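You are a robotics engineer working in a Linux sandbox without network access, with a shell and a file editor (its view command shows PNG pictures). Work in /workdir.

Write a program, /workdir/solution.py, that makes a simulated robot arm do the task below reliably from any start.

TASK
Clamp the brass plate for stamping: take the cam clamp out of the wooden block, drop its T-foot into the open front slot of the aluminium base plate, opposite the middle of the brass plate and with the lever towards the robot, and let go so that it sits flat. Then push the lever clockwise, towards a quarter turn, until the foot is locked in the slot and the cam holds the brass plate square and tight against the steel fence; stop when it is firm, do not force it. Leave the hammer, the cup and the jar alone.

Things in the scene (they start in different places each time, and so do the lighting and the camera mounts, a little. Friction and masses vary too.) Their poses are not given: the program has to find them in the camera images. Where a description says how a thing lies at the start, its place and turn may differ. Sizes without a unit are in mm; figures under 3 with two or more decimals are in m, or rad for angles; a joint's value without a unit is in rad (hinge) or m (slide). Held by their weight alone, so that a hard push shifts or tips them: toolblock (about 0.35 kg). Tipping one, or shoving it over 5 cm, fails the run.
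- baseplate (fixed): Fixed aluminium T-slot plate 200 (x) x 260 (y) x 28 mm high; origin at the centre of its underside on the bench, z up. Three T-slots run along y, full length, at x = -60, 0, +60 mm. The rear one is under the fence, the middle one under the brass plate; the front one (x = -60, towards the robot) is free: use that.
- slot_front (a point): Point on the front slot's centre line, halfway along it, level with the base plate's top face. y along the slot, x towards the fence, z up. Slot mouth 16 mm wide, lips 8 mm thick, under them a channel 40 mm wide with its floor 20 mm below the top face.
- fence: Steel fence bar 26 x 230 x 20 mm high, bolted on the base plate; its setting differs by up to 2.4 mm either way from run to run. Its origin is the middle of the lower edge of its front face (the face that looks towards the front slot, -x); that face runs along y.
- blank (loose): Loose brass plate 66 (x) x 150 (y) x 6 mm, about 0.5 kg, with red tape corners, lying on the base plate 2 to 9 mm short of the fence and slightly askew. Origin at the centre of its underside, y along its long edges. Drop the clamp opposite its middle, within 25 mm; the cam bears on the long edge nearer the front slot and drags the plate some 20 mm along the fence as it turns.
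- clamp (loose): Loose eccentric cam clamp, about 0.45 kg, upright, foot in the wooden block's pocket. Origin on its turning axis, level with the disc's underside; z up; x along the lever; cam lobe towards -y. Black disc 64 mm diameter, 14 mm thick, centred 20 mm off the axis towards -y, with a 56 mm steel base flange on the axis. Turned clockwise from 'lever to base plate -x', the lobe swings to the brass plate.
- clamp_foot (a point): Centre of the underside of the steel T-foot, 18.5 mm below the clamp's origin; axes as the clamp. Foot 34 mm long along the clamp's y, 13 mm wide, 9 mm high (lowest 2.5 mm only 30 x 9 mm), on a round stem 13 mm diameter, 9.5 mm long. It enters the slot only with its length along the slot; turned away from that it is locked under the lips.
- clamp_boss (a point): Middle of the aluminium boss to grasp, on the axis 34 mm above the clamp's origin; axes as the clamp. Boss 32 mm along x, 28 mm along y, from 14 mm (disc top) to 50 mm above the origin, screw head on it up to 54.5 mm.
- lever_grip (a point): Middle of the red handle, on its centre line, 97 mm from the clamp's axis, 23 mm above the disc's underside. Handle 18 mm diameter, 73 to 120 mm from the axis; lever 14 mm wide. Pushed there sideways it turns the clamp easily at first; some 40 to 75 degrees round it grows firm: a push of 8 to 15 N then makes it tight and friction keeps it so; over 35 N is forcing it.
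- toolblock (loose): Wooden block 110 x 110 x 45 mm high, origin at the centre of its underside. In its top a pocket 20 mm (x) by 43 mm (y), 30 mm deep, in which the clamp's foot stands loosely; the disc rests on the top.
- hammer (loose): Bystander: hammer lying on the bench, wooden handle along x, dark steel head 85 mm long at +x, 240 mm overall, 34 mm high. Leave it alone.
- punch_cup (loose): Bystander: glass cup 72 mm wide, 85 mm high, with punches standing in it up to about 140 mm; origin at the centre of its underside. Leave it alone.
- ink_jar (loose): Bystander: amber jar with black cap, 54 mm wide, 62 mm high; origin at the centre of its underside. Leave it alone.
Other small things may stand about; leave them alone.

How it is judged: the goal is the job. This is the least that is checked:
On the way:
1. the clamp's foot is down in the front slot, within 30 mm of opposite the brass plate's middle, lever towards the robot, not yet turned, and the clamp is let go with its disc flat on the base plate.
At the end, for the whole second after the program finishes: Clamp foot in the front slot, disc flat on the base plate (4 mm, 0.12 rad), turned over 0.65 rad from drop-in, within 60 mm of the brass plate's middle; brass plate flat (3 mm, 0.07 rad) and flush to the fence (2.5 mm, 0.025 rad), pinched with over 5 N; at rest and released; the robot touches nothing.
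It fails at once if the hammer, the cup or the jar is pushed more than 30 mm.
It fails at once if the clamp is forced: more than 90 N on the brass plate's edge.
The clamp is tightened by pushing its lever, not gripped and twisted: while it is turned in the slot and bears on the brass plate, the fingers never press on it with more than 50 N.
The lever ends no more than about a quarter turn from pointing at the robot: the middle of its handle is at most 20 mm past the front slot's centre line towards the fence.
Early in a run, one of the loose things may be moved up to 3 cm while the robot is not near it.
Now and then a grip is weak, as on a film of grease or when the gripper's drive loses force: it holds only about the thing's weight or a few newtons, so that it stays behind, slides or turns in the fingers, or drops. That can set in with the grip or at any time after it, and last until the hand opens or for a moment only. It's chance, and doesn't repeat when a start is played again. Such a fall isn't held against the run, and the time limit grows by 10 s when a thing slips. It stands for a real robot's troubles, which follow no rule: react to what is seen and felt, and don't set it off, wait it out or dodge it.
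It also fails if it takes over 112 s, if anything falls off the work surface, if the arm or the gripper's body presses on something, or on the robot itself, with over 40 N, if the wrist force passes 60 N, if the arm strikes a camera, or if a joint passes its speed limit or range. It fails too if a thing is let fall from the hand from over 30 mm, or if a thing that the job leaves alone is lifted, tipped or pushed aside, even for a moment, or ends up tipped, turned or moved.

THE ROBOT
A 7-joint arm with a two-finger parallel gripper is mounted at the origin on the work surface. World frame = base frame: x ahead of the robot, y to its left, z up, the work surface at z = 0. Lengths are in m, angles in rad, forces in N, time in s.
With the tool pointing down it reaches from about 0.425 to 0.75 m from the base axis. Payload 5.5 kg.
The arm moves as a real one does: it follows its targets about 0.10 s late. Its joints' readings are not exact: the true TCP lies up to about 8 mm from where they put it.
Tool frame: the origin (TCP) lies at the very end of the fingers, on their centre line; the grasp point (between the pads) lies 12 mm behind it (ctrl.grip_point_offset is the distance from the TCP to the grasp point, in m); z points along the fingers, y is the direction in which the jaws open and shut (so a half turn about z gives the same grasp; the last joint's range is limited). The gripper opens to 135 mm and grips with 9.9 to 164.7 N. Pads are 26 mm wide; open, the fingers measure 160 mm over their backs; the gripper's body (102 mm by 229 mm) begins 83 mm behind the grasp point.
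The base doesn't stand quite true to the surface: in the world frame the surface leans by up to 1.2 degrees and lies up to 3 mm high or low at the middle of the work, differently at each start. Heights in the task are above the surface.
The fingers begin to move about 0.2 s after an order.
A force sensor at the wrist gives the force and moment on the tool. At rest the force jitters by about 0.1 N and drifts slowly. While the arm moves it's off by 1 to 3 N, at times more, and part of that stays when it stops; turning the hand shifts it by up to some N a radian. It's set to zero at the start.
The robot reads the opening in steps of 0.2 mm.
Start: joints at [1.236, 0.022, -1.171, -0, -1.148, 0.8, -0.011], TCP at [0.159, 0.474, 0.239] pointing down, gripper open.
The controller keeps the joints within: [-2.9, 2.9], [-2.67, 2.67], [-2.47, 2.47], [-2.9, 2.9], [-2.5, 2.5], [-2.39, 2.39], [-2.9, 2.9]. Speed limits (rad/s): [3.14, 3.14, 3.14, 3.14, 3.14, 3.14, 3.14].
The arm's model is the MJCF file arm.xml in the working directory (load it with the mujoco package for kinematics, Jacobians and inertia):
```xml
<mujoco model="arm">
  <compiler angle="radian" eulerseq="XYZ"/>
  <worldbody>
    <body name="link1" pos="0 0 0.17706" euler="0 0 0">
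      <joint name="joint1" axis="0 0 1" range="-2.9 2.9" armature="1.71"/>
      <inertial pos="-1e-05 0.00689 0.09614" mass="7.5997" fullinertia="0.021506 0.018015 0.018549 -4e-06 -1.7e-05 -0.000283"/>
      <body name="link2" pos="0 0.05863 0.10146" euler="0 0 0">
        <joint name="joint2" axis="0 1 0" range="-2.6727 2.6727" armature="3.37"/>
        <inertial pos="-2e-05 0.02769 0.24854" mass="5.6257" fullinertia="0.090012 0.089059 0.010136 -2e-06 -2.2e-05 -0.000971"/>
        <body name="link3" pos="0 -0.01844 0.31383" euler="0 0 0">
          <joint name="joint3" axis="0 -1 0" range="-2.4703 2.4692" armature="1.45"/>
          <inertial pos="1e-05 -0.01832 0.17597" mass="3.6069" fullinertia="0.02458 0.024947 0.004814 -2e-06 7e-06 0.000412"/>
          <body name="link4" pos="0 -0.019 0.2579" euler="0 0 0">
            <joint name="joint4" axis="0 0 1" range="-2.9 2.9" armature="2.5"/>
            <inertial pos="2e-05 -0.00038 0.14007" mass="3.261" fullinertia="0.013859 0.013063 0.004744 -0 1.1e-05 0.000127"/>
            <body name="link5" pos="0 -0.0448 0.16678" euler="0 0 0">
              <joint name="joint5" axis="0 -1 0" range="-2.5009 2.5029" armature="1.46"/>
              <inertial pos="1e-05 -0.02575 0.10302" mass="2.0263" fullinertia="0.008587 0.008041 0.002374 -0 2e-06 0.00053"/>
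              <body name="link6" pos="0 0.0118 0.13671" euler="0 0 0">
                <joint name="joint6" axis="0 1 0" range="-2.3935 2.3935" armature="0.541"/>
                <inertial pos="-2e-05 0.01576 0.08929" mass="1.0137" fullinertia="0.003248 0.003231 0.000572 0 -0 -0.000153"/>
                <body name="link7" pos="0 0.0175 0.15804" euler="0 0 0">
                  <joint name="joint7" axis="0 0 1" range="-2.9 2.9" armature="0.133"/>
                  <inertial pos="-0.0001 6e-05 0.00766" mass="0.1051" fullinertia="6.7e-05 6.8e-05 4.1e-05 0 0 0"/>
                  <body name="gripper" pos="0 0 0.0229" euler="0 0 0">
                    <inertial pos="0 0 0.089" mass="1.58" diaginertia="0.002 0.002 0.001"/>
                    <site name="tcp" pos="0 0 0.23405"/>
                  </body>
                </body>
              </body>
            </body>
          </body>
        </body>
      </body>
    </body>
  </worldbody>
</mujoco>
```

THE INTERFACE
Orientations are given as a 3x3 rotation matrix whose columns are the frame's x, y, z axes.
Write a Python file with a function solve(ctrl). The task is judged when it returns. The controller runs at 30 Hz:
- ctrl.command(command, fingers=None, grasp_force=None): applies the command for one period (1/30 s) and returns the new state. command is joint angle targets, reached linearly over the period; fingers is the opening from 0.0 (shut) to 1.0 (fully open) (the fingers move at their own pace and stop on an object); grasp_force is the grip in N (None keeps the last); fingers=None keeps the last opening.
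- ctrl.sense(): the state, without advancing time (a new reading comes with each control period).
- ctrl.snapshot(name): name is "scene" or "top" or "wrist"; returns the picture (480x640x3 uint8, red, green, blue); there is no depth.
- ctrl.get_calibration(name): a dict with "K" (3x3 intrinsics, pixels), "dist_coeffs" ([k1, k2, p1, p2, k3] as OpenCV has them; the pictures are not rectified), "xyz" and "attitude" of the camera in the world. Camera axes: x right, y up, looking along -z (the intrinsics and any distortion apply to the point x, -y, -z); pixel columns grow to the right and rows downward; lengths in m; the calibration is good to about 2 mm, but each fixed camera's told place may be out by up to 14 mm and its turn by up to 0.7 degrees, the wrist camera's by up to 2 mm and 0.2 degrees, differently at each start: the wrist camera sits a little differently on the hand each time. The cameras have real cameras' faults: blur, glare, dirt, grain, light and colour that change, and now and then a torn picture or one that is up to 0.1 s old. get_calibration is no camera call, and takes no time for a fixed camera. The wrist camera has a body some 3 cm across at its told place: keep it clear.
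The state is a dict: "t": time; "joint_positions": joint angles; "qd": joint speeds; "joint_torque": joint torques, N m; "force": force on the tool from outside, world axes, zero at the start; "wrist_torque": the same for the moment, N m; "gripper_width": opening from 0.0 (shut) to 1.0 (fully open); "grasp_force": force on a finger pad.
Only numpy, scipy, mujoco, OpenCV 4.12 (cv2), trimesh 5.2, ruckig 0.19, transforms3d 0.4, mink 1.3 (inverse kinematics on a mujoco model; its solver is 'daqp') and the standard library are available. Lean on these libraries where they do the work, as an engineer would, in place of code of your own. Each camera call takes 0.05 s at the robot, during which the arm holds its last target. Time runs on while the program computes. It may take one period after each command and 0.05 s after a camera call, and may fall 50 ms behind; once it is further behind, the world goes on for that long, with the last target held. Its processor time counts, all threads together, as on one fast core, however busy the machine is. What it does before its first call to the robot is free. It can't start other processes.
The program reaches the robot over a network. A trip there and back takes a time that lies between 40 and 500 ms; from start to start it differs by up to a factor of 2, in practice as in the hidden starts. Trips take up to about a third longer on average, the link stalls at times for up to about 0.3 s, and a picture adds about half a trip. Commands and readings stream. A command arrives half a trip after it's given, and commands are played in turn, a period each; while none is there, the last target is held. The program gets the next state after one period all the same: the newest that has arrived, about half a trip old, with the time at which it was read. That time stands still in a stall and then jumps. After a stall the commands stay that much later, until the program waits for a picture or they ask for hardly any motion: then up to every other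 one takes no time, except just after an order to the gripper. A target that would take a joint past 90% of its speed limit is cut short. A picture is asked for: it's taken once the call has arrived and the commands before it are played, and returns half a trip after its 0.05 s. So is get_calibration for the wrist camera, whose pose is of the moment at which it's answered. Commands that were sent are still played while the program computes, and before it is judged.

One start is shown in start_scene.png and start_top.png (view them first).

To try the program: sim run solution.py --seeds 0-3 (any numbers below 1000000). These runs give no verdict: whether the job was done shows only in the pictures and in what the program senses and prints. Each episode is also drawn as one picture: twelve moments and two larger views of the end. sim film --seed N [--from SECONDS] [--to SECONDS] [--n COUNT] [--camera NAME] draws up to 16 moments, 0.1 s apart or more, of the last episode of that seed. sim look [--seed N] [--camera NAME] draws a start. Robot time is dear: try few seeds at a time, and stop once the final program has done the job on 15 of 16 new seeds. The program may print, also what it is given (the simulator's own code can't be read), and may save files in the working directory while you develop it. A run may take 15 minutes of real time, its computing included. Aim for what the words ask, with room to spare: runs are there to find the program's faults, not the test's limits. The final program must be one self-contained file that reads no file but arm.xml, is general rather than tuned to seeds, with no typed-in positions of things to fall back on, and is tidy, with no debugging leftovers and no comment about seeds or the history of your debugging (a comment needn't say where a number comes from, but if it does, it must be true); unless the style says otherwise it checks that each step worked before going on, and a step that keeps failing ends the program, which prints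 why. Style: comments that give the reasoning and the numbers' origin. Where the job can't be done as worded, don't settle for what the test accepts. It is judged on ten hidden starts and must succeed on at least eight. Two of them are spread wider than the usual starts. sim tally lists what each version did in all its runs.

View /workdir/start_scene.png

View /workdir/start_top.png

```bash
cd /workdir; ls -la; sim --help; sim run --help; sim look --help; sim film --help; nproc; python -V
```

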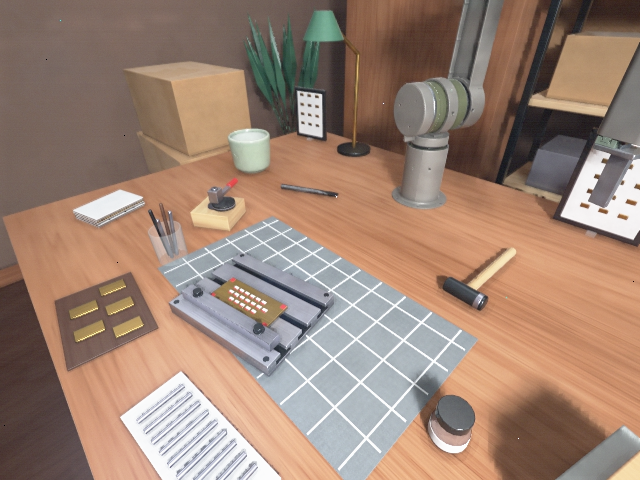

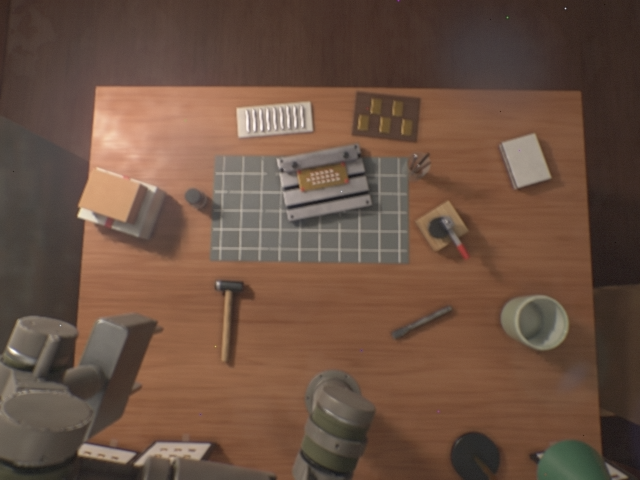

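```text
total 824
drwxr-xr-x  3 agent agent   4096 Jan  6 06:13 .
drwxr-xr-x 23 root  root    4096 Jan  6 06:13 ..
-rw-r--r--  1 agent agent   2418 Jan  1  1970 arm.xml
drwxr-xr-x  2 agent agent   4096 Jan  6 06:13 pics
-rw-r--r--  1 agent agent 474827 Jan  1  1970 start_scene.png
-rw-r--r--  1 agent agent 349343 Jan  1  1970 start_top.png
usage: sim [-h] {run,look,film,tally} ...

positional arguments:
  {run,look,film,tally}

options:
  -h, --help            show this help message and exit
usage: sim run [-h] [--seeds SEEDS] [--film] program

positional arguments:
  program

options:
  -h, --help     show this help message and exit
  --seeds SEEDS
  --film
usage: sim look [-h] [--seed SEED] [--camera CAMERA]

options:
  -h, --help       show this help message and exit
  --seed SEED
  --camera CAMERA
usage: sim film [-h] [--seed SEED] [--from START] [--to STOP] [--n N]
                [--camera CAMERA]

options:
  -h, --help       show this help message and exit
  --seed SEED
  --from START
  --to STOP
  --n N
  --camera CAMERA
4
Python 3.13.15
```

```bash
cd /workdir; for s in 1 2 3 4 5 6; do sim look --seed $s --camera top; done; sim look --seed 1 --camera wrist; sim look --seed 2; ls pics; sim tally
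```

```text
picture: /workdir/pics/look_1.png
picture: /workdir/pics/look_2.png
picture: /workdir/pics/look_3.png
picture: /workdir/pics/look_4.png
picture: /workdir/pics/look_5.png
picture: /workdir/pics/look_6.png
picture: /workdir/pics/look_7.png
picture: /workdir/pics/look_8.png
look_1.png
look_2.png
look_3.png
look_4.png
look_5.png
look_6.png
look_7.png
look_8.png
no runs yet
```

```bash
cd /workdir; python -c "
import cv2,numpy as np
I=[cv2.imread(f'pics/look_{i}.png') for i in range(1,9)]
print([i.shape for i in I])
I=[cv2.resize(i,(640,480)) for i in I]
cv2.imwrite('m.png',np.vstack([np.hstack(I[k:k+2]) for k in (0,2,4,6)]))"
```

View /workdir/m.png

```text
[(480, 640, 3), (480, 640, 3), (480, 640, 3), (480, 640, 3), (480, 640, 3), (480, 640, 3), (480, 640, 3), (480, 640, 3)]
```

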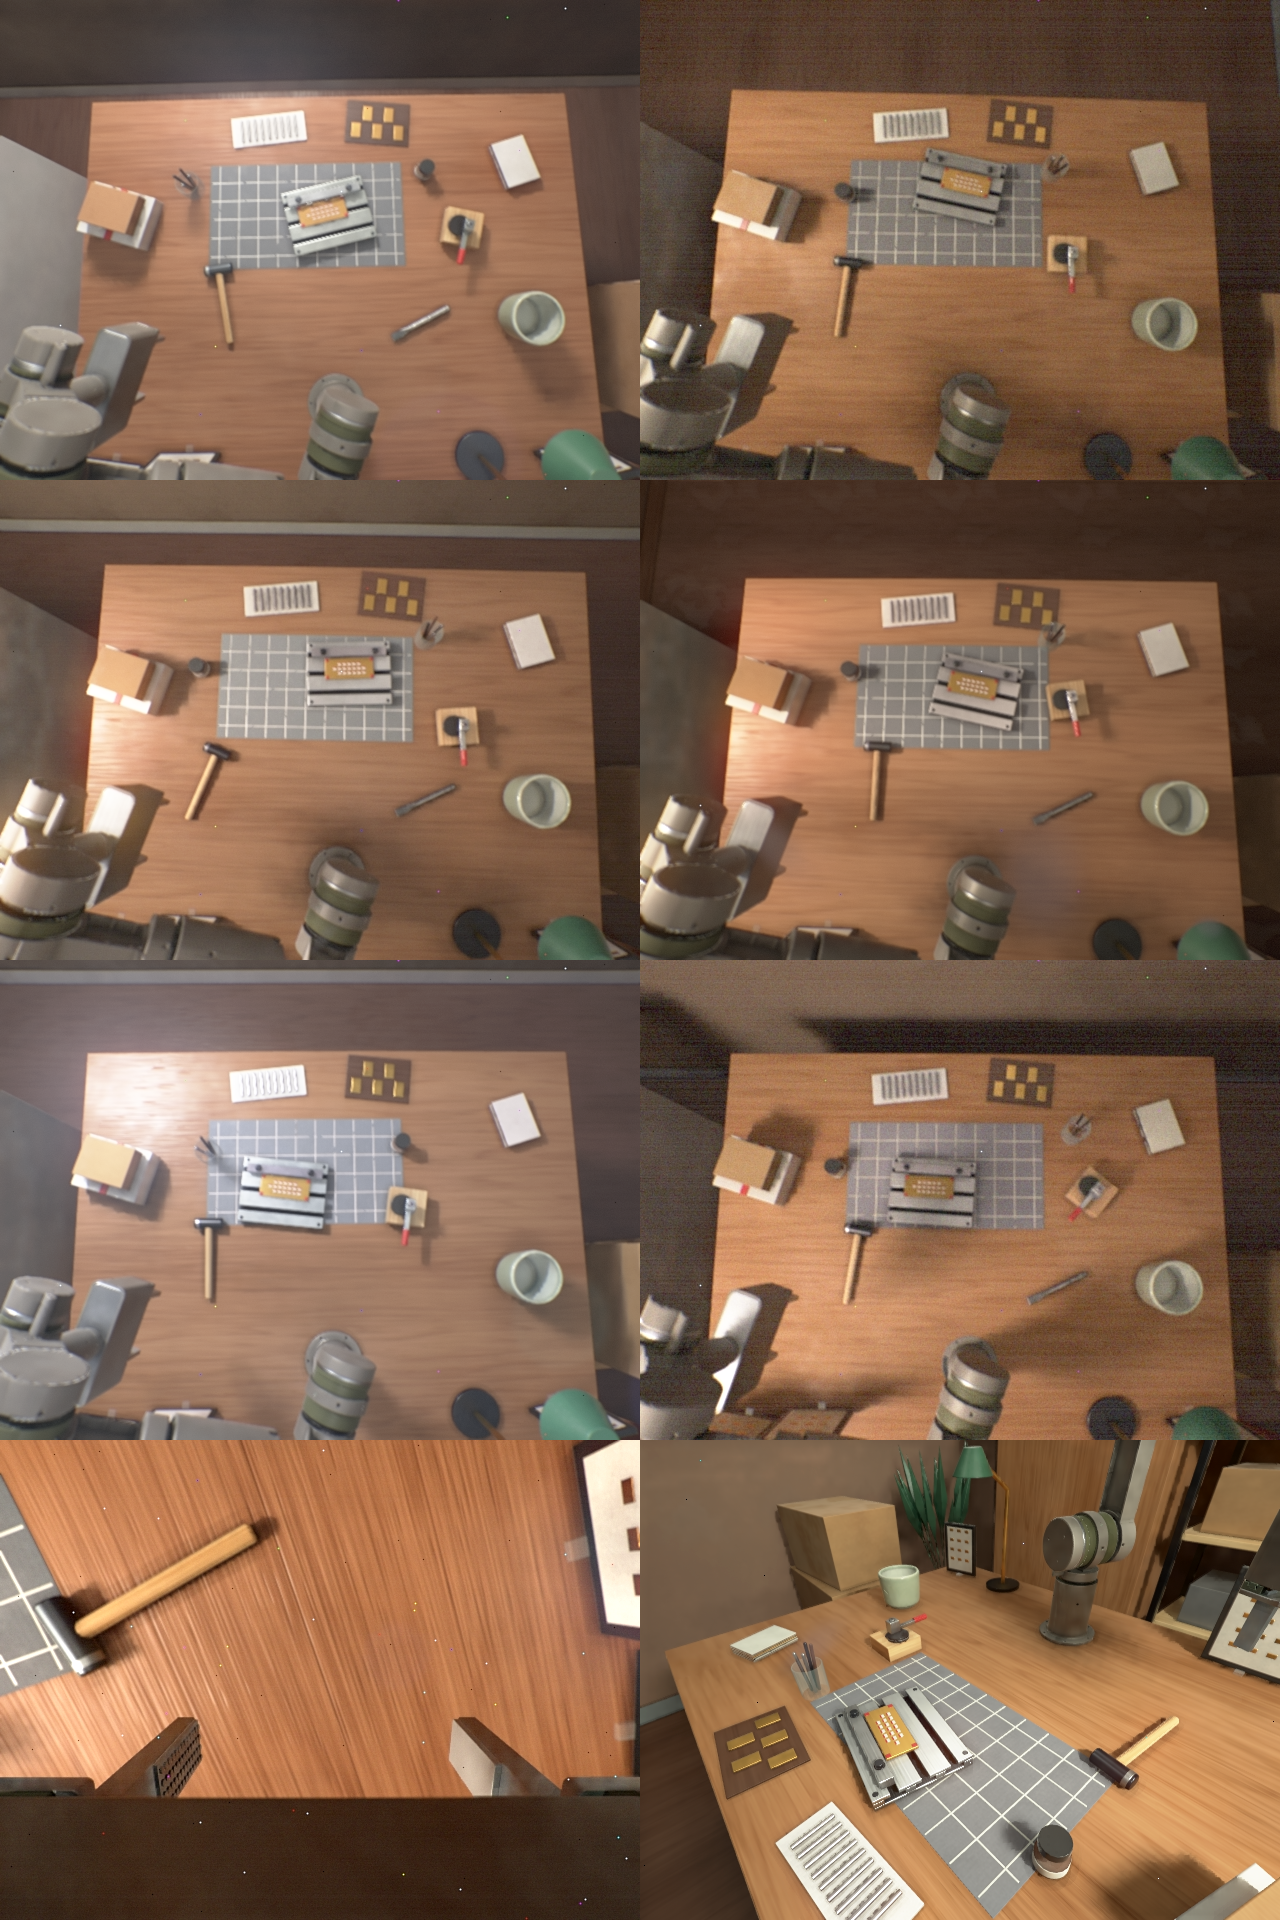

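```bash
cd /workdir; mkdir -p d; cat > p0.py <<'E'
import numpy as np, mujoco, time
np.set_printoptions(precision=4,suppress=True)
def solve(ctrl):
    m=mujoco.MjModel.from_xml_path('arm.xml'); d=mujoco.MjData(m)
    s=ctrl.sense(); print(s); print(ctrl.grip_point_offset, [a for a in dir(ctrl) if a[0]!='_'])
    d.qpos[:]=s['joint_positions']; mujoco.mj_forward(m,d)
    p=d.site_xpos[0]; R=d.site_xmat[0].reshape(3,3); print(p,R)
    for n in ('scene','top','wrist'):
        c=ctrl.get_calibration(n); print(n,c, ctrl.sense()['t'])
    print(R.T@(np.array(c['xyz'])-p), R.T@np.array(c['attitude']))
    for n in ('scene','top','wrist'):
        ctrl.snapshot(n); print(ctrl.sense()['t'])
    for i in range(20): print(ctrl.command(s['joint_positions'])['t'],end=' ')
E
sim run p0.py --seeds 0
```

```text
seed 0: ran (3.99 s)
  peaks (forces smoothed over 0.04 s; joint_speed as a share of its limit): {'wrist_N': 0.03, 'joint_speed': 0.0}
  printed:
    {'t': 0.0, 'joint_positions': array([ 1.2356,  0.023 , -1.1716,  0.0001, -1.1481,  0.8002, -0.0114]), 'qd': array([-0.0036, -0.0016, -0.0033, -0.0001,  0.0021,  0.0059,  0.0008]), 'joint_torque': array([ -0.133 , -41.0789,  47.2205,  -1.7945,   3.8676,   0.1152,
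             0.0122]), 'force': array([0., 0., 0.]), 'wrist_torque': array([-0.0038, -0.0024, -0.0057]), 'grasp_force': 0.0, 'gripper_width': 1.0007102693104468}
    0.0115 ['Unreachable', 'command', 'get_calibration', 'grip_point_offset', 'sense', 'snapshot']
    [0.1589 0.4737 0.238 ] [[-0.3181 -0.948  -0.0005]
     [-0.948   0.3181 -0.0012]
     [ 0.0013  0.0001 -1.    ]]
    scene {'K': array([[336.7111,   0.    , 319.5   ],
           [  0.    , 336.7111, 239.5   ],
           [  0.    ,   0.    ,   1.    ]]), 'dist_coeffs': array([ 0.003 , -0.0001,  0.    ,  0.    ,  0.    ]), 'xyz': array([0.8694, 0.4825, 0.5482]), 'attitude': array([[-0.7453, -0.3991,  0.534 ],
           [ 0.6663, -0.4725,  0.5768],
           [ 0.0221,  0.7858,  0.6181]])} 0.0
    top {'K': array([[392.82,   0.  , 321.86],
           [  0.  , 392.22, 243.25],
           [  0.  ,   0.  ,   1.  ]]), 'dist_coeffs': array([-0.0536,  0.0599,  0.0004,  0.0013, -0.0205]), 'xyz': array([0.3424, 0.0162, 1.2134]), 'attitude': array([[-0.013 ,  0.9927, -0.1202],
           [-0.9999, -0.0141, -0.0081],
           [-0.0098,  0.1201,  0.9927]])} 0.0
    wrist {'K': array([[386.78,   0.  , 323.41],
           [  0.  , 386.3 , 243.35],
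           [  0.  ,   0.  ,   1.  ]]), 'dist_coeffs': array([-0.0549,  0.065 ,  0.0004,  0.0004, -0.0209]), 'xyz': array([0.1345, 0.3936, 0.4307]), 'attitude': array([[-0.9479, -0.3069, -0.0852],
           [ 0.3185, -0.9137, -0.2524],
           [-0.0004, -0.2664,  0.9639]])} 0.1667
    [ 0.084  -0.0023 -0.1926] [[-0.0003  0.9635  0.2676]
     [ 1.      0.0002  0.0006]
     [ 0.0005  0.2676 -0.9635]]
    0.6917
    1.2
    1.6667
    1.7 1.75 1.7917 1.825 1.85 1.8833 1.9333 1.9583 1.9667 2.0 2.0583 2.0917 2.1 2.1333 2.1833 2.2167 2.25 2.2833 2.3167 2.3417 
seed 0 drawn, picture: /workdir/pics/film_1_0.png
1 run
```

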